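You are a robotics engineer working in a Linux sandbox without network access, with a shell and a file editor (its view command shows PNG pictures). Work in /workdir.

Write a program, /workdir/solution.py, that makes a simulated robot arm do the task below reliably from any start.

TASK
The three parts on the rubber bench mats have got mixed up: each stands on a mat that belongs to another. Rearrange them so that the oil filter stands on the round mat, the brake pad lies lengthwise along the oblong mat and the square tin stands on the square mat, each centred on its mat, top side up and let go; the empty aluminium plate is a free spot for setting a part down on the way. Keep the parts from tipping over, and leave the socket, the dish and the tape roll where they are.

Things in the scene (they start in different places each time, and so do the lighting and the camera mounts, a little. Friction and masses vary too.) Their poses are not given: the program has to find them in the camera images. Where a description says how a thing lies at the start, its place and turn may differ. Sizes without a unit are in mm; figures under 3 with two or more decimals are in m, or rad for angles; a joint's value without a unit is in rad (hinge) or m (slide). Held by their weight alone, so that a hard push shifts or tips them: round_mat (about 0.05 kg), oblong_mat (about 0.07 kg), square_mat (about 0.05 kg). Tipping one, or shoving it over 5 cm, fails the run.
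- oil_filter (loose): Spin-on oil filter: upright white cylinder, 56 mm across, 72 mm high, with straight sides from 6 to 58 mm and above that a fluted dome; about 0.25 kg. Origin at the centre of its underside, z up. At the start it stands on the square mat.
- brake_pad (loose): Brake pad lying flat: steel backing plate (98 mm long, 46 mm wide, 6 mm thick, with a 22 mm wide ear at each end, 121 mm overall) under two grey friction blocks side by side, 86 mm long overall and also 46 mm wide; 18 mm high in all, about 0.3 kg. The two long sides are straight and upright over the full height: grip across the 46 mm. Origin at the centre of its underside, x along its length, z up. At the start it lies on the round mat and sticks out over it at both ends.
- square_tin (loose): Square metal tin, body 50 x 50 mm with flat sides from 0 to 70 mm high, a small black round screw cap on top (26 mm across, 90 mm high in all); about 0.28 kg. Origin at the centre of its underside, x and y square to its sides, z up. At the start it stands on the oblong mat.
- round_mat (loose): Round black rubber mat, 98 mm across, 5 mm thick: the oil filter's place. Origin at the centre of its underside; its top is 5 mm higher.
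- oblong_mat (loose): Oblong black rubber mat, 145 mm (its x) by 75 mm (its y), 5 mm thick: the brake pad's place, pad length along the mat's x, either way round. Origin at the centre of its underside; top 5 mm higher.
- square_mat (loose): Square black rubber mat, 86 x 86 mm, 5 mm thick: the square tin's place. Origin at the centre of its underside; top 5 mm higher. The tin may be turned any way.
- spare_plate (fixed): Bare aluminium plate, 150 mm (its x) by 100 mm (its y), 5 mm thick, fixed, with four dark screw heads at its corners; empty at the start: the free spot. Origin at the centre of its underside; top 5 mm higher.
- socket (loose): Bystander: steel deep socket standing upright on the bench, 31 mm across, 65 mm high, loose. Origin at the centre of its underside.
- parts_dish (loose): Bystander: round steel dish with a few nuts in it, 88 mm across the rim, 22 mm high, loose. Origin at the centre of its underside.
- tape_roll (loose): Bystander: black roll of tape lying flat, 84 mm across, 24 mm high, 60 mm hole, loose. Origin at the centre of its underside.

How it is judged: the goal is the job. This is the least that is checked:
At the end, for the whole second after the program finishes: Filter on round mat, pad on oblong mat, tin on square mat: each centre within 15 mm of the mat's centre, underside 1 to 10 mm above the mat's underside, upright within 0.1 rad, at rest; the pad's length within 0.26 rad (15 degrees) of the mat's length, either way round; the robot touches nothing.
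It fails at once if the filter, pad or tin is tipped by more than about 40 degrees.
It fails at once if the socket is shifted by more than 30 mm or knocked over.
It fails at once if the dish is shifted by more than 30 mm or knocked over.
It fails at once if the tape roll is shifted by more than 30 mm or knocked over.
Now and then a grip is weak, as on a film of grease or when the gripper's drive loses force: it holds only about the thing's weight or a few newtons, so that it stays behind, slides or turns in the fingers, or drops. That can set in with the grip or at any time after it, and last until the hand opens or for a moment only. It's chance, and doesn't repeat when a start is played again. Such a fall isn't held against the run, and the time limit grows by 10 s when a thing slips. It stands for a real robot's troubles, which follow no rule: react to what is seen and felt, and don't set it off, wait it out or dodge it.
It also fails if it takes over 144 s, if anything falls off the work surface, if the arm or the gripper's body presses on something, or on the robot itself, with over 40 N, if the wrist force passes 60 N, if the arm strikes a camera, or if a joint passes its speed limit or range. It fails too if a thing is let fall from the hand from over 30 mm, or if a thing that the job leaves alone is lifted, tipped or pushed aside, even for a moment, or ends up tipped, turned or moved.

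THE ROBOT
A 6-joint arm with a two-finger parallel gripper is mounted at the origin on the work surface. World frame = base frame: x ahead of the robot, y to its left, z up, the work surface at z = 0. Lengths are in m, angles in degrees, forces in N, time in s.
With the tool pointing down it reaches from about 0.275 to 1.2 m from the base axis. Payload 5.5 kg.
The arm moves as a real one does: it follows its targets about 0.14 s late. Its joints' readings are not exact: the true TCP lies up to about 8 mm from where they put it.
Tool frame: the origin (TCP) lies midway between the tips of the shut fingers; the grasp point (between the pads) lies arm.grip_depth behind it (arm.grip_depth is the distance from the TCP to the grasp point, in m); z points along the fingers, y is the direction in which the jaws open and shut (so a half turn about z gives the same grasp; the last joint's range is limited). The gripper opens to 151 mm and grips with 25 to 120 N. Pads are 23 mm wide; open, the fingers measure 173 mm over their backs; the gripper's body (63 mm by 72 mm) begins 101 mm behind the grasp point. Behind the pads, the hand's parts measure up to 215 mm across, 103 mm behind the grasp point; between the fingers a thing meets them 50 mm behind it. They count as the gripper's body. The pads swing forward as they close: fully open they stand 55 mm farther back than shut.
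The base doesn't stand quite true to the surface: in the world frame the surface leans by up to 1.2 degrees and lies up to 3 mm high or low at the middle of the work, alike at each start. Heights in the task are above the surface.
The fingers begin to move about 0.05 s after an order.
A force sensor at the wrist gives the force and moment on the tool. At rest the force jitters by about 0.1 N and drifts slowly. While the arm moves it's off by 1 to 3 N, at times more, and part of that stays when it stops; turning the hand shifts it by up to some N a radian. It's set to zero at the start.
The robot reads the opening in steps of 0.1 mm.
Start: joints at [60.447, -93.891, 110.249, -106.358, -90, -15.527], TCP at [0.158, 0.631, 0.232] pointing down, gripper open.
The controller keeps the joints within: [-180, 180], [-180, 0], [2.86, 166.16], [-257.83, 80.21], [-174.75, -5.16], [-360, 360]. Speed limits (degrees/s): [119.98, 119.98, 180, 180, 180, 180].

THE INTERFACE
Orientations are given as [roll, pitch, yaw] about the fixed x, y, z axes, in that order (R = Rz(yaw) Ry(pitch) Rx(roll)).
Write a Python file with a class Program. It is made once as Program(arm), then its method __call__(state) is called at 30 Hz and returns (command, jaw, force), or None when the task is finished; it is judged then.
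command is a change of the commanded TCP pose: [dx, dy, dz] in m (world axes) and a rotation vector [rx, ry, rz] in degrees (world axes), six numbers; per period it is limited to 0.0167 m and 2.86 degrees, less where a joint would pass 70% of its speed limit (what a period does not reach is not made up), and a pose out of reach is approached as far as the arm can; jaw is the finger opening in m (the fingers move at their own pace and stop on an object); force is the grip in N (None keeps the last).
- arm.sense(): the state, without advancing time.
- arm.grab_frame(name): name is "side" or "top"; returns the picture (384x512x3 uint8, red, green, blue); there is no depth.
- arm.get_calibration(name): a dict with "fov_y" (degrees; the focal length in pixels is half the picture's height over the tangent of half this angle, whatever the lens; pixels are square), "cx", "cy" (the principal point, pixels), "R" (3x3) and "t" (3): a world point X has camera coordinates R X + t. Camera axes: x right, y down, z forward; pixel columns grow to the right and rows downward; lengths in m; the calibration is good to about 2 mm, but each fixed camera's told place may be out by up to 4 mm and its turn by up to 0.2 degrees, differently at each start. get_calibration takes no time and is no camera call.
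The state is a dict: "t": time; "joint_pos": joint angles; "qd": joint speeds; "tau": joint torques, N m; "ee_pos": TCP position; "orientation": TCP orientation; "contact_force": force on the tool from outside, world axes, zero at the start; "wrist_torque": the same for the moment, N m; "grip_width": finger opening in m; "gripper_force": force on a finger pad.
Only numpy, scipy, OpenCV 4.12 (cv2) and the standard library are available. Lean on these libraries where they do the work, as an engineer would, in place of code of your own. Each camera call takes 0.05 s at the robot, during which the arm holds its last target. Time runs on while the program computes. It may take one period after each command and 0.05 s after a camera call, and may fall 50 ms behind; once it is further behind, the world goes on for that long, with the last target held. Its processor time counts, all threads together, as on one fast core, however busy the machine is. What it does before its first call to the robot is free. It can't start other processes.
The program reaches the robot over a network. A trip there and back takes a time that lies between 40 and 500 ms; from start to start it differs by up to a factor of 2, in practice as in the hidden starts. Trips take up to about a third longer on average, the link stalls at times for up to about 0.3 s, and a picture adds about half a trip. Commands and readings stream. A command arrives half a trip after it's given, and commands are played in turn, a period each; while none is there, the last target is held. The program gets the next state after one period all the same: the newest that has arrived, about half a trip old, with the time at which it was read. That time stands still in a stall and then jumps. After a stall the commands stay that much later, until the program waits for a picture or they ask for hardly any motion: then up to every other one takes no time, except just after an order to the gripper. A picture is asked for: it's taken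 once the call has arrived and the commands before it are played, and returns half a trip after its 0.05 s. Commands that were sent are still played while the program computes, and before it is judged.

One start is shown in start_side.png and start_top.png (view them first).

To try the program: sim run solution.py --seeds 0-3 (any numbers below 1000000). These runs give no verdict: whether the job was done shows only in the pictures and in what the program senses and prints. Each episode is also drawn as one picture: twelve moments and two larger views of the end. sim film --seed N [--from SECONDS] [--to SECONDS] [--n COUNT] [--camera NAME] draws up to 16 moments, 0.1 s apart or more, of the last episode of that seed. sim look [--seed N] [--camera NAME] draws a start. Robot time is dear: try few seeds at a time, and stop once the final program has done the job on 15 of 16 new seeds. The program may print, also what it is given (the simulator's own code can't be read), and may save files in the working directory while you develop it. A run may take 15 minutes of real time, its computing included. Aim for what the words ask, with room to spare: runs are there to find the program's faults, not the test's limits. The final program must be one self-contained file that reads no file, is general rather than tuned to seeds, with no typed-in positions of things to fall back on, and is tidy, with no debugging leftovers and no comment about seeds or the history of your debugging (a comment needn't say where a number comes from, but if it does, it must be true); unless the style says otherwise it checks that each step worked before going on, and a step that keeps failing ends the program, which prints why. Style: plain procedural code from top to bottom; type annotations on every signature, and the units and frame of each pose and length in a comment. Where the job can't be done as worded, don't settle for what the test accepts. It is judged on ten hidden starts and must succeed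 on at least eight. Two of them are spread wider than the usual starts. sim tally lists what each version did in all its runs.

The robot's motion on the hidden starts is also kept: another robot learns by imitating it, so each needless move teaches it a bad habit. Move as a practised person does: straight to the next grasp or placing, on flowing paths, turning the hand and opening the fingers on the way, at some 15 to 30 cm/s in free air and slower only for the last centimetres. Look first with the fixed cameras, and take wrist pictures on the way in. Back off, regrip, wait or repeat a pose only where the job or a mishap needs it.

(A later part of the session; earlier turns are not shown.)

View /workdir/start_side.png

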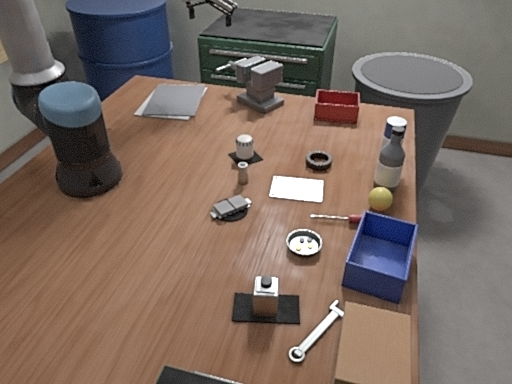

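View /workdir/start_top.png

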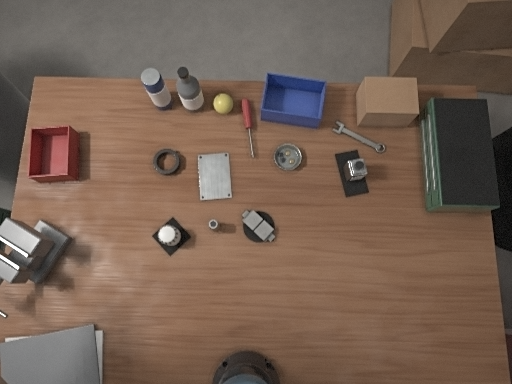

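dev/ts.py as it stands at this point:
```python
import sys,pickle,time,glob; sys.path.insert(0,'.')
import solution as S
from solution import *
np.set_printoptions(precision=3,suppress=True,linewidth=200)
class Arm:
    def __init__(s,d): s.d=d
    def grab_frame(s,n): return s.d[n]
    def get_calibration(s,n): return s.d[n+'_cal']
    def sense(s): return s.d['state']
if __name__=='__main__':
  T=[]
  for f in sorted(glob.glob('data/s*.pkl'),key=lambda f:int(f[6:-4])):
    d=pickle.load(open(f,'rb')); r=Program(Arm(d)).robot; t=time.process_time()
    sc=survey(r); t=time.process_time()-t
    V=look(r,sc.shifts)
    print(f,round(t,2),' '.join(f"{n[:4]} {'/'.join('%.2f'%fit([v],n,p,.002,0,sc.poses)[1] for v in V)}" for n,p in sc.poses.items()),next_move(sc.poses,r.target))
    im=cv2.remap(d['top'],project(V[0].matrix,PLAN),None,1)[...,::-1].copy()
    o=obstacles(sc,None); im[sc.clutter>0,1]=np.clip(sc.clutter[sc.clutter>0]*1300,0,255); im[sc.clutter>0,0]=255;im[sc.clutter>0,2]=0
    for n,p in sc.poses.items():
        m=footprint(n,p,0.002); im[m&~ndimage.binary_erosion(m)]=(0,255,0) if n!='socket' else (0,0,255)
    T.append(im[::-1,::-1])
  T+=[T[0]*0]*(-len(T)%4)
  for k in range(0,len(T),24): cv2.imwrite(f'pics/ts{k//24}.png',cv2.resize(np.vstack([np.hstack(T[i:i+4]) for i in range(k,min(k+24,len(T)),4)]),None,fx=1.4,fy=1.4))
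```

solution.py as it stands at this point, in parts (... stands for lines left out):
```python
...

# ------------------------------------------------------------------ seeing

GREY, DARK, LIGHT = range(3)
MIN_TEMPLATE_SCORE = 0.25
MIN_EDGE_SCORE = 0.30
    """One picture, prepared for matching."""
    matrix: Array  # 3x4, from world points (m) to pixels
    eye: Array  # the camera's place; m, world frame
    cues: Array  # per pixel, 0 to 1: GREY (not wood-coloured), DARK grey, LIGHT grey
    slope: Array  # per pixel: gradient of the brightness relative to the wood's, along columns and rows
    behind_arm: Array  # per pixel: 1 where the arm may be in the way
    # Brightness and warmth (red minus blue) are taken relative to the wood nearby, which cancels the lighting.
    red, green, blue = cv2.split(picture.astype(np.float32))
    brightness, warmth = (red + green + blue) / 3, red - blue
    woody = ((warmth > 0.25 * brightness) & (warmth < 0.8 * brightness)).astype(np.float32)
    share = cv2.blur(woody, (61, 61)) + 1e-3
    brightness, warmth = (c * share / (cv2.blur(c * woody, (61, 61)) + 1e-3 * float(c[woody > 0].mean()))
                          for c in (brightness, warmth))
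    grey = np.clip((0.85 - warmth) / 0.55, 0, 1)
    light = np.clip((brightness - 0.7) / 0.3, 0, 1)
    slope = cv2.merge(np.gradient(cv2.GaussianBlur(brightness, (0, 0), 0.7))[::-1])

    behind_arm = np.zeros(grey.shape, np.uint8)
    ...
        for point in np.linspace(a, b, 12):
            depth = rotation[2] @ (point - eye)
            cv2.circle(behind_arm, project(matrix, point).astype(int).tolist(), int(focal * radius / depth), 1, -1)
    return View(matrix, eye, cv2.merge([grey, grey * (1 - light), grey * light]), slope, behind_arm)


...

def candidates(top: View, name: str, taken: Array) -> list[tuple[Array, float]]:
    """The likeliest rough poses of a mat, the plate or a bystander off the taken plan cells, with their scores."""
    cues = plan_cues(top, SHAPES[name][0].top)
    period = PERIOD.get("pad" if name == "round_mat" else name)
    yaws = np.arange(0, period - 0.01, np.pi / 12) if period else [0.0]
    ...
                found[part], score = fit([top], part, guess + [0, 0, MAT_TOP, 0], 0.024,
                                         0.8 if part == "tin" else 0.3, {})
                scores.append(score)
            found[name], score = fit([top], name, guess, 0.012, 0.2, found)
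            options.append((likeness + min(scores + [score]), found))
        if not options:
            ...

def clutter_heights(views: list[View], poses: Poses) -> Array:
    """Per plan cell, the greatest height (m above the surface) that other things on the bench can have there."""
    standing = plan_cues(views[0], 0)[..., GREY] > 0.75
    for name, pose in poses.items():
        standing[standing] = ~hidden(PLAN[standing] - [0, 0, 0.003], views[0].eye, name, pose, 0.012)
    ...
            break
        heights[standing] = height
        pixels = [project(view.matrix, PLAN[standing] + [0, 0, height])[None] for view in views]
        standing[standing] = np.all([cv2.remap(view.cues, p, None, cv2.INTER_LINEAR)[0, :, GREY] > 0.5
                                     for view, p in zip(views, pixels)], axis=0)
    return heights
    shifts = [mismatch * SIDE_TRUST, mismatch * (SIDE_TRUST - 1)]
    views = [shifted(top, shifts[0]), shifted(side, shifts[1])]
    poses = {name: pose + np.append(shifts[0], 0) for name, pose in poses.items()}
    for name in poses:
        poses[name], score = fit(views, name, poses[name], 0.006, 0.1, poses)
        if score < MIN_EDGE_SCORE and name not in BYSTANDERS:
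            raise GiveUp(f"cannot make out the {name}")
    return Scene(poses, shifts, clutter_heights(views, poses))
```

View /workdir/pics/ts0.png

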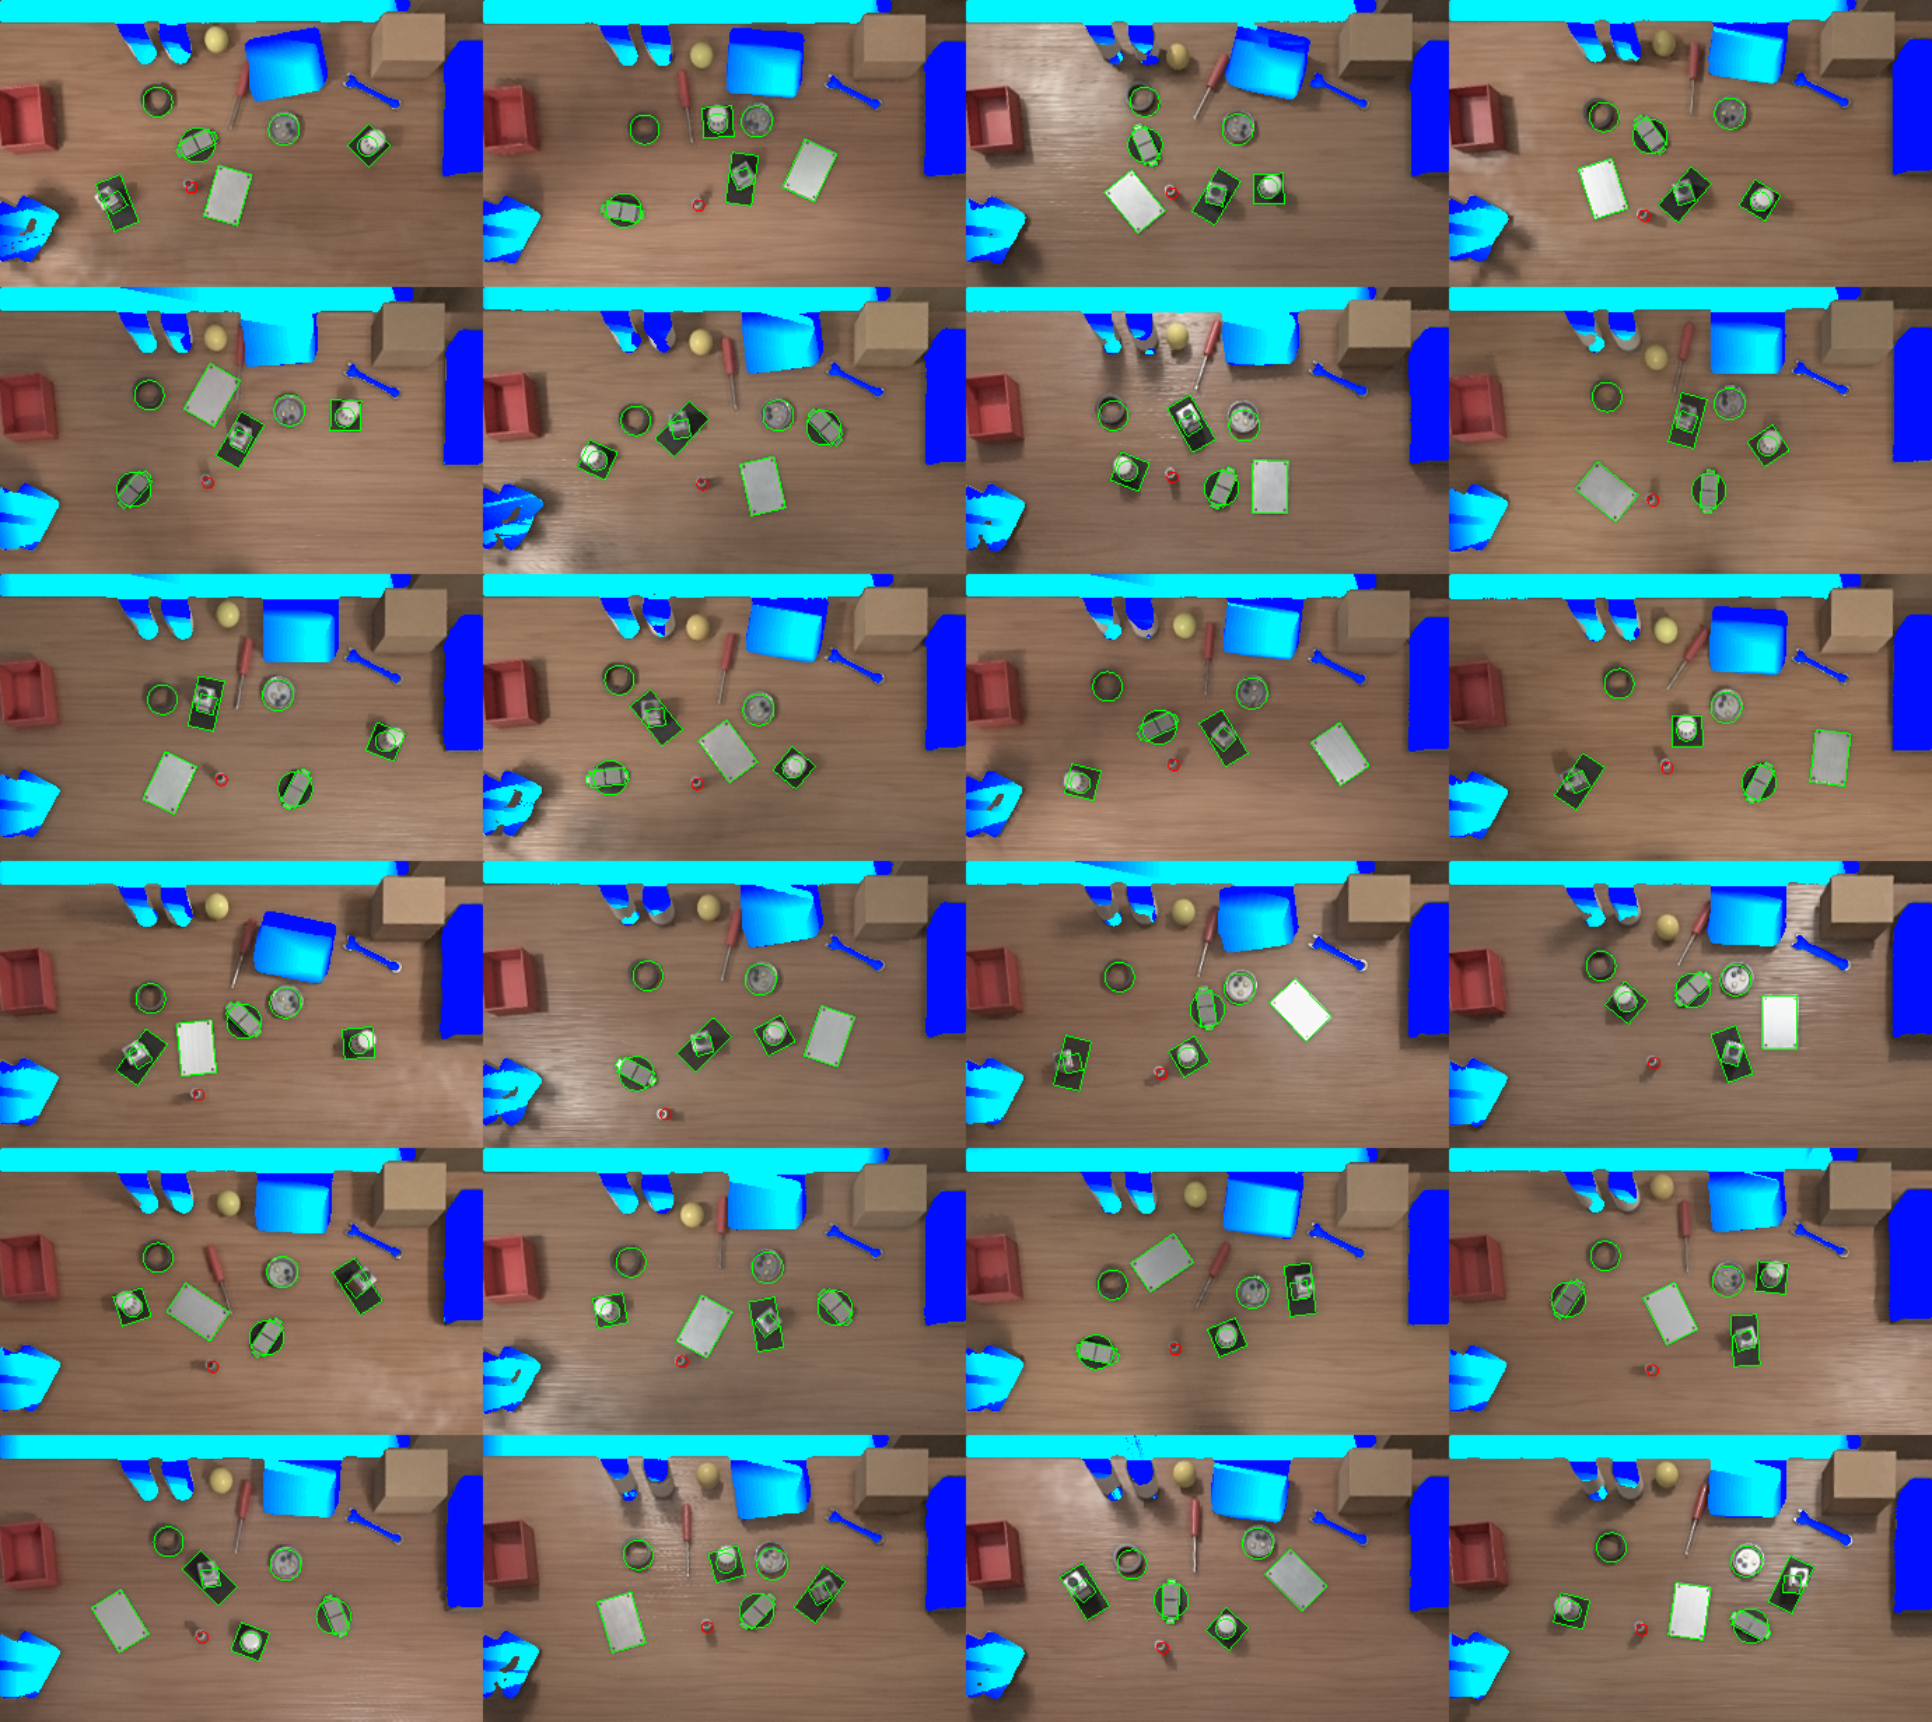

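```bash
cd /workdir; python3 - <<'E'
s=open('solution.py').read()
s=s.replace("GREY, DARK, LIGHT = range(3)","GREY, DARK, LIGHT, FOREIGN = range(4)")
s=s.replace("GREY (not wood-coloured), DARK grey, LIGHT grey","any GREY, DARK grey, LIGHT grey, FOREIGN (any colour but the wood's)")
s=s.replace("""    woody = ((warmth""","""    hue = (green - blue) / np.maximum(warmth, 10)
    woody = ((warmth""")
s=s.replace("""    slope = cv2.merge(""","""    foreign = np.maximum(grey, np.clip(4 * np.abs(hue - np.median(hue[::4, ::4][woody[::4, ::4] > 0])), 0, 1))
    slope = cv2.merge(""")
s=s.replace("grey * light]), slope","grey * light, foreign]), slope")
s=s.replace("cues = plan_cues(top, SHAPES[name][0].top)","cues = plan_cues(top, SHAPES[name][0].top)[..., :FOREIGN].copy()")
s=s.replace("[..., GREY] > 0.75","[..., FOREIGN] > 0.75").replace("cv2.INTER_LINEAR)[0, :, GREY] > 0.5","cv2.INTER_LINEAR, borderValue=(1,) * 4)[0, :, FOREIGN] > 0.5")
s=s.replace("fit([top], name, guess, 0.012, 0.2, found)","fit([top], name, guess, 0.012 if name in SPOTS else 0.002, 0.2, found)")
s=s.replace("""    for name in poses:
        poses[name], score = fit(views, name, poses[name], 0.006, 0.1, poses)
        if score < MIN_EDGE_SCORE and name not in BYSTANDERS:""","""    for name in (*GRASPS, *SPOTS):
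        poses[name], score = fit(views, name, poses[name], 0.006, 0.1, poses)
        if score < MIN_EDGE_SCORE:""")
open('solution.py','w').write(s)
E
python3 dev/ts.py | cut -c1-30 | tail -2
cat > dev/hook.py <<'E'

# ---- development logging
import pickle, time, os
np.set_printoptions(precision=4, suppress=True, linewidth=200)
_L = {'log': [], 'looks': [], 'ev': []}
_P, _review, _take, _carry, _let_go, _fit, _survey, _search = Program, review, take, carry, let_go, fit, survey, search
def survey(robot):
    sc = _survey(robot); _L['scene'] = pickle.loads(pickle.dumps((sc.poses, sc.shifts))); _L['sc']=None
    return sc
def review(robot, scene, mats):
    before = dict(scene.poses); names = sorted(scene.unchecked) + mats; t=time.process_time()
    _S.clear(); _review(robot, scene, mats)
    print('  review %.2f cpu %.2f' % (robot.state['t'],time.process_time()-t), {n: (((scene.poses[n] - before[n]) * [1e3, 1e3, 0, 57.3]).round(1)[[0,1,3]].tolist(), _S.get(n)) for n in names}, scene.lost or '')
    _L['ev'].append(('review', robot.state['t'], before, dict(scene.poses), dict(_S)))
_S = {}
def fit(views, name, *a):
    r = _fit(views, name, *a); _S[name] = (''.join('T' if v.eye[2] > 1 else 'S' for v in views), round(r[1], 2)); return r
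def search(robot, scene, part):
    last=scene.poses[part]
    try: yield from _search(robot, scene, part)
    finally: print('  search', part, last, scene.poses[part], _S.get(part), robot.state['t'])
def take(robot, scene, part, spot, hand):
    src = scene.poses[part]
    r = yield from _take(robot, scene, part, spot, hand)
    print('take %.2f' % robot.state['t'], part, spot, hand, r, round(robot.state['grip_width'], 4), robot.state['contact_force'].round(1))
    _L['ev'].append(('take', robot.state['t'], part, src, hand)); return r
def carry(robot, scene, part, hand):
    r = yield from _carry(robot, scene, part, hand)
    print('carry %.2f' % robot.state['t'], hand, r, 'dz %.1f' % (1e3 * (robot.state['ee_pos'][2] - hand[2])), round(robot.state['grip_width'], 4))
    _L['ev'].append(('carry', robot.state['t'], part, hand, robot.state['ee_pos'][2], r)); return r
class _Arm:
    def __init__(s, a): s.a = a
    def __getattr__(s, k): return getattr(s.a, k)
    def grab_frame(s, n):
        p = s.a.grab_frame(n); _L['looks'].append((n, p, s.a.get_calibration(n), s.a.sense())); return p
class Program(_P):
    def __init__(s, arm):
        super().__init__(_Arm(arm)); s.fn = f'/workdir/data/run_{time.time_ns()}.pkl'; print(s.fn); s.f=open(s.fn+'.log','wb')
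    def __call__(s, st):
        r = super().__call__(st); pickle.dump((st, s.robot.target.copy(), s.robot.jaw), s.f); s.f.flush()
        if r is None: pickle.dump(_L, open(s.fn, 'wb'))
        return r
E
cat > dev/go.sh <<'E'
cd /workdir; cat solution.py dev/hook.py $2 > dev/logged.py; sim run dev/logged.py --seeds $1
E
sh dev/go.sh 0-1
```

```text
data/s22.pkl 0.75 plat 0.75/0.
data/s23.pkl 0.75 plat 0.83/0.
seed 0: ran (29.14 s, 0.97 s of it while the program computed)
  peaks (forces smoothed over 0.04 s; joint_speed as a share of its limit): {'wrist_N': 26.79, 'joint_speed': 0.33}
  printed:
    /workdir/data/run_1799224306319454201.pkl
    take 3.97 tin plate [0.4399 0.3876 0.0417 0.5668] True 0.0493 [-2.5  2.4  7.9]
    carry 6.67 [0.4595 0.067  0.0422 0.5668] True dz 0.6 0.0493
      review 9.40 cpu 0.07 {'tin': ([0.7, -7.0, -5.7], ('S', 0.62)), 'oblong_mat': ([0.3, -0.3, 0.0], ('TS', 0.67))} 
    take 9.85 pad oblong_mat [0.6058 0.1557 0.0071 2.0294] True 0.0449 [-5.1 -1.4  6.8]
    carry 12.42 [0.4382 0.3823 0.0047 3.5184] True dz 0.4 0.0449
      review 16.48 cpu 0.04 {'pad': ([4.0, -2.4, 0.0], ('T', 0.58)), 'round_mat': ([-0.7, 0.0, 0.0], ('TS', 0.7))} 
    take 16.90 filter round_mat [ 0.6001 -0.3321  0.0333  3.5184] True 0.0551 [-4.7  1.8  8. ]
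    carry 20.26 [0.6024 0.1537 0.0331 3.5184] True dz 0.0 0.0551
      review 22.50 cpu 0.05 {'filter': ([5.4, 4.1, 0.0], ('S', 0.6)), 'square_mat': ([0.0, 0.0, 0.0], ('TS', 0.69))} 
    take 23.03 tin square_mat [0.4602 0.06   0.0422 3.6084] True 0.0493 [-2.5 -2.9  3.8]
    carry 26.19 [ 0.6022 -0.3357  0.0443  3.6084] True dz 0.6 0.0493
      review 27.30 cpu 0.05 {'tin': ([-3.0, -6.3, -2.0], ('TS', 0.63))} 
    done; seen off centre by: filter 7 mm, pad 5 mm, tin 7 mm
seed 1: ran (29.45 s, 0.96 s of it while the program computed)
  peaks (forces smoothed over 0.04 s; joint_speed as a share of its limit): {'wrist_N': 30.47, 'joint_speed': 0.4}
  printed:
    /workdir/data/run_1799224306297989445.pkl
    take 3.88 pad plate [0.4129 0.3187 0.0044 1.404 ] True 0.0449 [-5.8  0.5  9.8]
    carry 4.65 [ 0.5299 -0.2149  0.0063  2.703 ] False dz 53.7 0.0
    the pad slipped out of the fingers
      review 5.12 cpu 0.05 {'pad': ([1.3, -7.7, 2.0], ('S', 0.45))} 
    take 7.18 pad plate [0.4142 0.311  0.0044 1.439 ] True 0.0449 [-5.3 -0.5  9. ]
    carry 10.51 [ 0.5299 -0.2149  0.0063  2.703 ] True dz 0.5 0.0449
      review 13.02 cpu 0.06 {'pad': ([-6.7, 1.3, -1.1], ('TS', 0.33)), 'round_mat': ([0.3, -0.7, 0.0], ('TS', 0.69))} 
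    take 13.47 filter round_mat [0.6655 0.0464 0.034  2.703 ] True 0.0552 [-4.   0.6  8.3]
    carry 16.30 [0.4172 0.3144 0.0305 2.703 ] True dz 0.4 0.0551
      review 19.16 cpu 0.03 {'filter': ([2.4, 1.6, 0.0], ('T', 0.76)), 'square_mat': ([-0.4, -0.4, 0.0], ('S', 0.68))} 
    take 19.57 tin square_mat [ 0.5064 -0.0233  0.0428  1.9948] True 0.0512 [-7.7 -0.6 11.8]
    carry 21.73 [0.6687 0.0463 0.045  1.9948] True dz 0.3 0.0511
      review 24.29 cpu 0.05 {'tin': ([0.0, -0.3, 3.7], ('TS', 0.57)), 'oblong_mat': ([-0.4, 0.0, 0.0], ('T', 0.72))} 
    take 24.68 pad oblong_mat [ 0.5232 -0.2136  0.0062  2.683 ] True 0.0448 [0.  2.1 5. ]
    carry 26.76 [ 0.5058 -0.0216  0.0058  2.9998] True dz 0.2 0.0448
      review 27.73 cpu 0.04 {'pad': ([1.3, 1.3, 2.0], ('S', 0.46))} 
    done; seen off centre by: filter 3 mm, pad 2 mm, tin 0 mm
seed 0 drawn, picture: /workdir/pics/film_30_0.png
seed 1 drawn, picture: /workdir/pics/film_30_1.png
2 run
```

View /workdir/pics/film_30_1.png

```bash
cd /workdir; cat > dev/lg.py <<'E'
import sys,pickle,numpy as np
np.set_printoptions(precision=4,suppress=True,linewidth=200)
def load(f):
    f=open(f,'rb');L=[]
    while 1:
        try:L.append(pickle.load(f))
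        except EOFError:return L
if __name__=='__main__':
  for st,tg,j in load(sys.argv[1]+'.log'):
    if float(sys.argv[2])<=st['t']<=float(sys.argv[3]): print('%.2f'%st['t'],tg,st['ee_pos'],'%.3f %.4f %.1f'%(j,st['grip_width'],st['gripper_force']),st['contact_force'].round(1),st['wrist_torque'].round(2))
E
python3 dev/lg.py data/run_1799224306297989445.pkl 3.0 5.2;echo;  python3 dev/lg.py data/run_1799224306297989445.pkl 9.6 11.3
```

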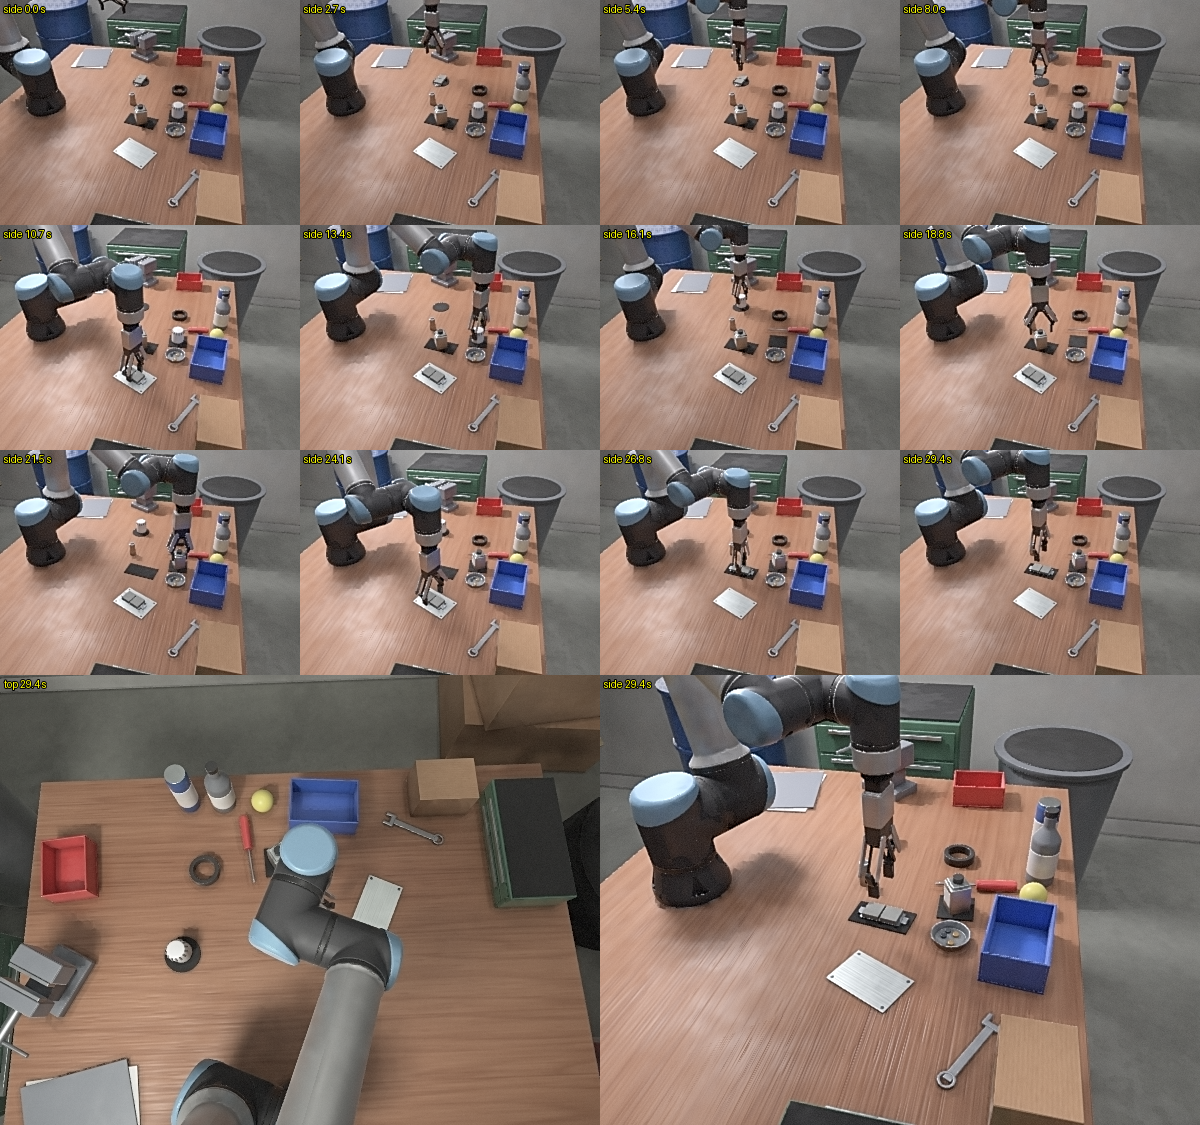

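```text
3.02 [0.4129 0.3187 0.016  1.404 ] [0.4021 0.3329 0.0602] 0.076 0.0760 0.0 [ 1.2 -1.  -0.3] [-0.17 -0.16 -0.  ]
3.04 [0.4129 0.3187 0.0138 1.404 ] [0.4043 0.3301 0.0551] 0.076 0.0760 0.0 [ 0.8 -1.7 -0.7] [-0.19 -0.16  0.01]
3.08 [0.4129 0.3187 0.0123 1.404 ] [0.4072 0.3264 0.0469] 0.076 0.0760 0.0 [ 0.8 -1.  -1.2] [-0.16 -0.16 -0.  ]
3.11 [0.4129 0.3187 0.011  1.404 ] [0.4086 0.3246 0.0421] 0.076 0.0760 0.0 [ 1.4 -1.5 -1. ] [-0.16 -0.14 -0.  ]
3.15 [0.4129 0.3187 0.0098 1.404 ] [0.4102 0.3223 0.0346] 0.076 0.0760 0.0 [ 1.2 -0.4 -0.4] [-0.12 -0.12  0.  ]
3.18 [0.4129 0.3187 0.0086 1.404 ] [0.4111 0.3211 0.0293] 0.076 0.0760 0.0 [ 0.6 -0.5 -1.3] [-0.1  -0.09  0.  ]
3.21 [0.4129 0.3187 0.0075 1.404 ] [0.4115 0.3203 0.0258] 0.076 0.0760 0.0 [ 1.5 -0.6 -2.7] [-0.08 -0.07 -0.  ]
3.25 [0.4129 0.3187 0.0065 1.404 ] [0.4121 0.3196 0.021 ] 0.076 0.0760 0.0 [ 1.   0.5 -2. ] [-0.05 -0.04 -0.01]
3.28 [0.4129 0.3187 0.0057 1.404 ] [0.4123 0.3192 0.0179] 0.076 0.0760 0.0 [ 0.6  0.3 -1.3] [-0.03 -0.02  0.  ]
3.31 [0.4129 0.3187 0.0051 1.404 ] [0.4124 0.319  0.016 ] 0.076 0.0760 0.0 [-0.1  0.5 -1.1] [-0.02 -0.01  0.01]
3.35 [0.4129 0.3187 0.0047 1.404 ] [0.4125 0.3188 0.0134] 0.076 0.0760 0.0 [-0.5 -0.5 -0.6] [-0.   -0.01  0.  ]
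3.38 [0.4129 0.3187 0.0045 1.404 ] [0.4126 0.3188 0.0118] 0.076 0.0760 0.0 [ 0.1 -0.3 -0.5] [ 0.   -0.01  0.01]
3.41 [0.4129 0.3187 0.0044 1.404 ] [0.4127 0.3187 0.0107] 0.076 0.0760 0.0 [ 0.6 -0.   0.1] [ 0.01 -0.02  0.01]
3.45 [0.4129 0.3187 0.0044 1.404 ] [0.4128 0.3187 0.009 ] 0.076 0.0760 0.0 [-0.   0.6  0.1] [ 0.01 -0.    0.  ]
3.48 [0.4129 0.3187 0.0044 1.404 ] [0.4128 0.3187 0.0079] 0.000 0.0760 0.0 [ 0.5  0.4 -0.3] [ 0.01 -0.01 -0.  ]
3.52 [0.4129 0.3187 0.0044 1.404 ] [0.4128 0.3187 0.0069] 0.000 0.0760 0.0 [-0.3  0.4 -0.3] [ 0.02 -0.01 -0.  ]
3.54 [0.4129 0.3187 0.0044 1.404 ] [0.4128 0.3187 0.0063] 0.000 0.0760 0.0 [-0.   0.4 -1. ] [ 0.01  0.   -0.  ]
3.58 [0.4129 0.3187 0.0044 1.404 ] [0.4128 0.3187 0.0055] 0.000 0.0760 0.0 [ 0.1  0.3 -0.8] [ 0.01 -0.01 -0.  ]
3.61 [0.4129 0.3187 0.0044 1.404 ] [0.4128 0.3187 0.0052] 0.000 0.0754 0.0 [ 0.4  0.6 -0.6] [ 0.02 -0.   -0.  ]
3.65 [0.4129 0.3187 0.0044 1.404 ] [0.4128 0.3187 0.0048] 0.000 0.0697 0.0 [ 0.3  0.4 -0.8] [ 0.01 -0.01 -0.01]
3.68 [0.4129 0.3187 0.0044 1.404 ] [0.4128 0.3187 0.0047] 0.000 0.0643 0.0 [ 0.5  0.4 -0.5] [ 0.02 -0.   -0.  ]
3.72 [0.4129 0.3187 0.0044 1.404 ] [0.4128 0.3187 0.0046] 0.000 0.0591 0.0 [ 0.3  0.2 -0.4] [ 0.02 -0.01 -0.  ]
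3.74 [0.4129 0.3187 0.0044 1.404 ] [0.4129 0.3187 0.0045] 0.000 0.0551 0.0 [ 0.5  0.5 -0.3] [ 0.02 -0.   -0.  ]
3.78 [0.4129 0.3187 0.0044 1.404 ] [0.4126 0.3188 0.0044] 0.000 0.0485 3.6 [-7.4  1.7  6.7] [ 0.52  3.1  -0.02]
3.82 [0.4129 0.3187 0.0044 1.404 ] [0.4126 0.3188 0.0044] 0.000 0.0450 24.1 [-10.   -2.1  13.9] [-0.87  4.33 -0.05]
3.85 [0.4129 0.3187 0.0044 1.404 ] [0.4128 0.3189 0.0045] 0.000 0.0449 24.6 [-6.   0.8  9.3] [ 0.06  2.48 -0.02]
3.88 [0.4129 0.3187 0.0045 1.404 ] [0.4128 0.3189 0.0045] 0.000 0.0449 24.7 [-5.8  0.5  9.8] [ 0.    2.55 -0.03]
3.92 [0.4129 0.3187 0.0055 1.404 ] [0.4128 0.3189 0.0045] 0.000 0.0449 24.6 [-6.2  0.7 10. ] [-0.01  2.58 -0.03]
3.94 [0.4129 0.3187 0.0056 1.404 ] [0.4128 0.3189 0.0045] 0.000 0.0449 24.6 [-6.1  0.5  9.9] [-0.    2.58 -0.04]
3.98 [0.4129 0.3187 0.0059 1.404 ] [0.4128 0.3188 0.0045] 0.000 0.0449 26.4 [-2.4  1.7  1.9] [ 0.37  0.95 -0.04]
4.02 [0.4129 0.3187 0.0066 1.404 ] [0.4128 0.3188 0.0044] 0.000 0.0449 26.4 [-2.2  1.6  1.7] [ 0.4   0.82 -0.03]
4.05 [0.4129 0.3187 0.0081 1.404 ] [0.4128 0.3188 0.0045] 0.000 0.0449 26.0 [-0.1  1.3 -2. ] [0.22 0.02 0.  ]
4.08 [0.4129 0.3187 0.0104 1.404 ] [0.4127 0.3187 0.0047] 0.000 0.0449 25.9 [ 0.2  0.6 -2.5] [ 0.04 -0.04  0.  ]
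4.11 [0.4129 0.3187 0.0138 1.4041] [0.4127 0.3187 0.0048] 0.000 0.0449 25.8 [ 0.6  0.8 -2.8] [ 0.05 -0.    0.01]
4.14 [0.4129 0.3185 0.0182 1.4044] [0.4127 0.3187 0.0051] 0.000 0.0449 25.6 [ 0.4  0.9 -2.7] [ 0.04 -0.06  0.01]
4.18 [0.413  0.3182 0.0236 1.4052] [0.4127 0.3186 0.0057] 0.000 0.0450 21.1 [ 0.4  0.4 -2.7] [ 0.02 -0.09  0.  ]
4.22 [0.4132 0.3175 0.0296 1.4069] [0.4126 0.3186 0.0064] 0.000 0.0450 20.0 [ 0.6 -0.  -2.9] [-0.01 -0.18  0.01]
4.25 [0.4134 0.3163 0.0361 1.4099] [0.4126 0.3186 0.0077] 0.000 0.0450 19.3 [ 0.6 -0.2 -3.3] [-0.01 -0.21  0.01]
4.28 [0.4138 0.3144 0.0428 1.4145] [0.4125 0.3185 0.0096] 0.000 0.0450 18.1 [ 0.8  0.5 -3.3] [-0.   -0.25  0.01]
4.32 [0.4144 0.3117 0.0496 1.421 ] [0.4125 0.3184 0.0123] 0.000 0.0450 16.3 [ 1.   0.1 -3.1] [ 0.02 -0.15  0.  ]
4.35 [0.4152 0.3081 0.0564 1.4297] [0.4125 0.3183 0.0158] 0.000 0.0450 12.7 [-0.3  0.6 -2.1] [ 0.11  0.21 -0.  ]
4.38 [0.4162 0.3036 0.0632 1.4407] [0.4126 0.318  0.019 ] 0.000 0.0427 0.0 [-1.8  0.8 -0.7] [ 0.19  0.59 -0.  ]
4.41 [0.4162 0.3036 0.0632 1.4407] [0.4128 0.3175 0.024 ] 0.000 0.0343 0.0 [-0.2  1.   0. ] [ 0.12 -0.01 -0.  ]
4.45 [0.4162 0.3036 0.0632 1.4407] [0.4132 0.3164 0.031 ] 0.000 0.0237 0.0 [-0.3  0.9 -0.2] [ 0.16  0.04 -0.01]
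4.48 [0.4162 0.3036 0.0632 1.4407] [0.4137 0.3148 0.037 ] 0.000 0.0151 0.0 [-0.1  1.6 -0.1] [0.2  0.03 0.  ]
4.52 [0.4162 0.3036 0.0632 1.4407] [0.4143 0.3126 0.0434] 0.000 0.0064 0.0 [0.6 1.3 0.3] [0.14 0.07 0.  ]
4.55 [0.4162 0.3036 0.0632 1.4407] [0.415  0.3102 0.0495] 0.000 0.0008 0.0 [ 1.7 -0.3  3. ] [-0.12 -0.03 -0.  ]
4.58 [0.4162 0.3036 0.0632 1.4407] [0.4156 0.3086 0.0533] 0.000 0.0001 0.0 [ 1.6 -0.8  3.5] [-0.15 -0.08 -0.  ]
4.62 [0.4162 0.3036 0.0632 1.4407] [0.4163 0.3067 0.0578] 0.000 0.0000 0.0 [ 0.8 -0.6  2.4] [-0.12 -0.06 -0.  ]
4.65 [0.4162 0.3036 0.0632 1.4407] [0.4165 0.3057 0.06  ] 0.000 0.0000 0.0 [ 0.9 -1.   1.7] [-0.09 -0.04  0.  ]
4.68 [0.4162 0.3036 0.0635 1.4407] [0.4166 0.3049 0.0613] 0.000 0.0000 0.0 [ 0.6 -0.2  0.7] [-0.06 -0.01  0.  ]
4.71 [0.4162 0.3036 0.0643 1.4407] [0.4165 0.3046 0.0619] 0.000 0.0000 0.0 [ 0.5 -0.7  0.4] [-0.04 -0.   -0.01]
4.75 [0.4162 0.3036 0.0658 1.4407] [0.4165 0.3042 0.0625] 0.000 0.0000 0.0 [0.4 0.5 0.4] [-0.03  0.    0.  ]
4.78 [0.4162 0.3036 0.068  1.4407] [0.4164 0.304  0.0628] 0.000 0.0000 0.0 [ 0.3  0.4 -0.1] [-0.  0.  0.]
4.82 [0.4162 0.3036 0.0708 1.4407] [0.4163 0.3038 0.063 ] 0.000 0.0000 0.0 [ 0.4  0.7 -0.1] [ 0.01 -0.    0.01]
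4.84 [0.4162 0.3036 0.0739 1.4407] [0.4163 0.3038 0.0632] 0.000 0.0000 0.0 [ 0.4  0.3 -0.2] [ 0.    0.   -0.01]
4.88 [0.4162 0.3036 0.077  1.4407] [0.4162 0.3037 0.0636] 0.000 0.0000 0.0 [ 0.3  0.2 -0.6] [ 0.01 -0.01 -0.  ]
4.92 [0.4162 0.3036 0.0798 1.4407] [0.4161 0.3036 0.0643] 0.000 0.0000 0.0 [ 0.2  0.4 -1. ] [ 0.01 -0.   -0.  ]
4.95 [0.4162 0.3036 0.082  1.4407] [0.416  0.3036 0.0654] 0.000 0.0000 0.0 [-0.  -0.3 -1. ] [ 0.01  0.   -0.01]
4.98 [0.4162 0.3036 0.0834 1.4407] [0.416  0.3036 0.0671] 0.000 0.0000 0.0 [-0.3 -0.6 -0.3] [ 0.01  0.01 -0.  ]
5.02 [0.4162 0.3036 0.0842 1.4407] [0.416  0.3036 0.0692] 0.000 -0.0000 0.0 [ 0.  -0.2 -0.2] [ 0.01  0.01 -0.01]
5.05 [0.4162 0.3036 0.0845 1.4407] [0.416  0.3036 0.0717] 0.000 0.0000 0.0 [-0.5  0.2 -0.3] [0.02 0.01 0.  ]
5.08 [0.4162 0.3036 0.0846 1.4407] [0.4161 0.3036 0.0736] 0.000 0.0000 0.0 [-0.2  0.5 -0.2] [ 0.02  0.   -0.01]
5.12 [0.4162 0.3036 0.0846 1.4407] [0.4162 0.3036 0.0768] 0.076 -0.0000 0.0 [0.3 0.2 0.7] [ 0.02 -0.   -0.  ]

9.62 [ 0.5276 -0.2043  0.0367  2.6776] [ 0.5174 -0.1553  0.0835] 0.000 0.0449 26.1 [-0.3  1.1 -1.7] [-0.07 -0.06 -0.03]
9.65 [ 0.5284 -0.2079  0.0308  2.6862] [ 0.5192 -0.1637  0.0768] 0.000 0.0449 26.1 [ 1.1  0.1 -2.4] [-0.11 -0.07 -0.03]
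9.68 [ 0.529  -0.2106  0.0259  2.6926] [ 0.5209 -0.1718  0.0701] 0.000 0.0449 26.1 [ 1.5  0.1 -2.1] [-0.15 -0.08 -0.02]
9.72 [ 0.5294 -0.2125  0.0219  2.6972] [ 0.5226 -0.1793  0.0633] 0.000 0.0449 26.0 [ 1.   0.2 -2. ] [-0.2  -0.09 -0.02]
9.75 [ 0.5296 -0.2137  0.0189  2.7001] [ 0.524  -0.1862  0.0566] 0.000 0.0449 26.0 [ 0.8  0.5 -1.5] [-0.25 -0.11 -0.03]
9.77 [ 0.5298 -0.2144  0.0167  2.7018] [ 0.5247 -0.1893  0.0533] 0.000 0.0449 26.0 [ 1.1  0.2 -1.5] [-0.27 -0.11 -0.03]
9.82 [ 0.5299 -0.2147  0.0151  2.7026] [ 0.5263 -0.1975  0.0436] 0.000 0.0449 26.0 [ 2.2 -0.1 -2. ] [-0.3  -0.12 -0.03]
9.85 [ 0.5299 -0.2149  0.0139  2.7029] [ 0.5272 -0.2019  0.0376] 0.000 0.0449 26.0 [ 0.9 -0.1 -2.8] [-0.29 -0.12 -0.02]
9.88 [ 0.5299 -0.2149  0.0127  2.703 ] [ 0.5278 -0.2055  0.0322] 0.000 0.0449 26.0 [ 1.  -0.  -3.5] [-0.27 -0.09 -0.02]
9.92 [ 0.5299 -0.2149  0.0115  2.703 ] [ 0.5283 -0.2082  0.0276] 0.000 0.0449 26.0 [ 0.4  0.6 -4.1] [-0.23 -0.1  -0.02]
9.95 [ 0.5299 -0.2149  0.0104  2.703 ] [ 0.5286 -0.2103  0.0237] 0.000 0.0449 26.0 [ 0.6  0.6 -4.4] [-0.19 -0.08 -0.03]
9.98 [ 0.5299 -0.2149  0.0094  2.703 ] [ 0.5289 -0.2118  0.0206] 0.000 0.0449 26.0 [ 0.8  1.4 -4. ] [-0.15 -0.08 -0.03]
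10.02 [ 0.5299 -0.2149  0.0086  2.703 ] [ 0.5291 -0.2128  0.0181] 0.000 0.0449 26.0 [ 0.7  1.7 -3.6] [-0.1  -0.07 -0.03]
10.04 [ 0.5299 -0.2149  0.008   2.703 ] [ 0.5292 -0.2133  0.0166] 0.000 0.0449 26.0 [ 1.4  1.  -2.8] [-0.07 -0.05 -0.02]
10.08 [ 0.5299 -0.2149  0.0076  2.703 ] [ 0.5294 -0.214   0.0144] 0.000 0.0449 26.0 [ 1.5  1.4 -2.7] [-0.04 -0.06 -0.03]
10.11 [ 0.5299 -0.2149  0.0074  2.703 ] [ 0.5295 -0.2142  0.0133] 0.000 0.0449 26.0 [ 0.5  1.7 -2.2] [-0.01 -0.06 -0.02]
10.15 [ 0.5299 -0.2149  0.0073  2.703 ] [ 0.5296 -0.2144  0.0117] 0.000 0.0449 26.0 [ 0.8  1.6 -2.1] [ 0.01 -0.05 -0.04]
10.18 [ 0.5299 -0.2149  0.0073  2.703 ] [ 0.5296 -0.2145  0.0105] 0.000 0.0449 26.0 [ 0.8  2.1 -2. ] [ 0.02 -0.05 -0.03]
10.21 [ 0.5299 -0.2149  0.0073  2.703 ] [ 0.5296 -0.2146  0.0098] 0.000 0.0449 26.0 [ 0.8  1.7 -2.3] [ 0.02 -0.05 -0.03]
10.25 [ 0.5299 -0.2149  0.0073  2.703 ] [ 0.5296 -0.2146  0.0088] 0.000 0.0449 26.0 [ 0.8  1.6 -2.7] [ 0.02 -0.05 -0.03]
10.28 [ 0.5299 -0.2149  0.007   2.703 ] [ 0.5296 -0.2146  0.0082] 0.000 0.0449 26.0 [ 1.   1.5 -2.8] [ 0.03 -0.05 -0.02]
10.32 [ 0.5299 -0.2149  0.0067  2.703 ] [ 0.5296 -0.2147  0.0078] 0.000 0.0449 26.0 [ 0.9  1.5 -2.6] [ 0.03 -0.04 -0.03]
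10.34 [ 0.5299 -0.2149  0.0064  2.703 ] [ 0.5296 -0.2147  0.0076] 0.000 0.0449 26.0 [ 0.9  1.7 -2.7] [ 0.03 -0.05 -0.02]
10.38 [ 0.5299 -0.2149  0.0061  2.703 ] [ 0.5297 -0.2147  0.0073] 0.000 0.0449 26.0 [ 0.8  1.7 -2.5] [ 0.04 -0.04 -0.03]
10.42 [ 0.5299 -0.2149  0.006   2.703 ] [ 0.5297 -0.2147  0.0072] 0.000 0.0449 26.0 [ 0.7  2.  -2.5] [ 0.03 -0.04 -0.03]
10.45 [ 0.5299 -0.2149  0.0059  2.703 ] [ 0.5297 -0.2147  0.0071] 0.000 0.0449 26.1 [ 0.6  2.1 -1.7] [ 0.05 -0.03 -0.03]
10.48 [ 0.5299 -0.2149  0.0057  2.703 ] [ 0.5297 -0.2148  0.0069] 0.000 0.0449 26.2 [ 0.4  2.  -0.6] [ 0.07 -0.   -0.03]
10.51 [ 0.5299 -0.2149  0.0057  2.703 ] [ 0.5298 -0.2148  0.0068] 0.070 0.0449 26.3 [0.4 2.1 0.4] [ 0.12  0.05 -0.02]
10.54 [ 0.5299 -0.2149  0.0057  2.703 ] [ 0.5298 -0.2148  0.0066] 0.070 0.0449 26.7 [-0.9  2.5  3.8] [ 0.34  0.26 -0.  ]
10.57 [ 0.5299 -0.2149  0.0057  2.703 ] [ 0.53   -0.215   0.0066] 0.070 0.0449 27.0 [-1.4  3.   7.9] [0.56 0.43 0.  ]
10.61 [ 0.5299 -0.2149  0.0057  2.703 ] [ 0.5301 -0.2151  0.0066] 0.070 0.0449 27.3 [-1.4  3.4 10.2] [0.71 0.58 0.01]
10.65 [ 0.5299 -0.2149  0.0057  2.703 ] [ 0.5303 -0.2152  0.0065] 0.070 0.0464 0.5 [1.3 1.9 0.5] [ 0.06 -0.13 -0.04]
10.68 [ 0.5299 -0.2149  0.0058  2.703 ] [ 0.5301 -0.215   0.0062] 0.070 0.0512 0.0 [0.3 1.6 0.1] [ 0.06 -0.   -0.03]
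10.72 [ 0.5299 -0.2149  0.0061  2.703 ] [ 0.53  -0.215  0.006] 0.070 0.0565 0.0 [ 0.3  1.8 -0. ] [ 0.05  0.01 -0.03]
10.75 [ 0.5299 -0.2149  0.0068  2.703 ] [ 0.5299 -0.2149  0.0059] 0.070 0.0618 0.0 [0.7 2.  0.1] [ 0.05 -0.   -0.03]
10.77 [ 0.5299 -0.2149  0.0081  2.703 ] [ 0.5299 -0.2149  0.0058] 0.070 0.0645 0.0 [0.7 1.7 0. ] [ 0.04 -0.   -0.03]
10.82 [ 0.5299 -0.2149  0.0104  2.703 ] [ 0.5299 -0.2149  0.0058] 0.070 0.0697 0.0 [ 0.7  1.9 -0. ] [ 0.03 -0.03 -0.03]
10.85 [ 0.5299 -0.2149  0.0136  2.703 ] [ 0.5299 -0.2149  0.0058] 0.070 0.0699 0.0 [ 0.5  1.9 -0.1] [ 0.03 -0.02 -0.03]
10.88 [ 0.53   -0.2148  0.0178  2.703 ] [ 0.5299 -0.2149  0.0059] 0.070 0.0699 0.0 [ 1.   1.6 -0.2] [ 0.03 -0.03 -0.02]
10.92 [ 0.5301 -0.2145  0.0229  2.703 ] [ 0.5298 -0.2148  0.0062] 0.070 0.0699 0.0 [ 0.8  1.9 -0.5] [ 0.03 -0.02 -0.03]
10.95 [ 0.5305 -0.2138  0.0287  2.703 ] [ 0.5298 -0.2148  0.0068] 0.070 0.0699 0.0 [ 0.8  2.1 -0.5] [ 0.03 -0.03 -0.03]
10.98 [ 0.531  -0.2127  0.0349  2.703 ] [ 0.5297 -0.2148  0.0079] 0.070 0.0699 0.0 [ 0.7  1.7 -0.8] [ 0.04 -0.02 -0.03]
11.02 [ 0.5319 -0.211   0.0413  2.703 ] [ 0.5297 -0.2147  0.0097] 0.070 0.0699 0.0 [ 0.4  1.7 -1.1] [ 0.03 -0.01 -0.03]
11.05 [ 0.5332 -0.2086  0.0477  2.703 ] [ 0.5297 -0.2146  0.0123] 0.070 0.0699 0.0 [-0.1  1.9 -0.8] [ 0.02 -0.01 -0.03]
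11.07 [ 0.5348 -0.2054  0.0542  2.703 ] [ 0.5297 -0.2145  0.0147] 0.086 0.0699 0.0 [-0.4  1.7 -0.6] [-0.    0.01 -0.03]
11.11 [ 0.537  -0.2013  0.0606  2.703 ] [ 0.5298 -0.2142  0.0186] 0.086 0.0699 0.0 [-0.1  1.4 -0.9] [-0.04  0.02 -0.02]
11.15 [ 0.5395 -0.1964  0.0671  2.703 ] [ 0.5302 -0.2136  0.0246] 0.086 0.0699 0.0 [ 0.5  1.1 -1.5] [-0.07  0.04 -0.03]
11.18 [ 0.5425 -0.1906  0.0732  2.703 ] [ 0.5308 -0.2128  0.0299] 0.086 0.0699 0.0 [-0.2  1.3 -0.4] [-0.09  0.05 -0.03]
11.22 [ 0.5459 -0.1841  0.079   2.703 ] [ 0.5316 -0.2114  0.0357] 0.086 0.0716 0.0 [-0.   1.5  0. ] [-0.13  0.08 -0.02]
11.24 [ 0.5495 -0.1771  0.0841  2.703 ] [ 0.5324 -0.21    0.0402] 0.086 0.0750 0.0 [-0.2  1.7  0.1] [-0.15  0.08 -0.03]
11.28 [ 0.5534 -0.1695  0.0883  2.703 ] [ 0.5342 -0.2069  0.048 ] 0.086 0.0816 0.0 [-0.   1.3  0.3] [-0.18  0.1  -0.03]
```

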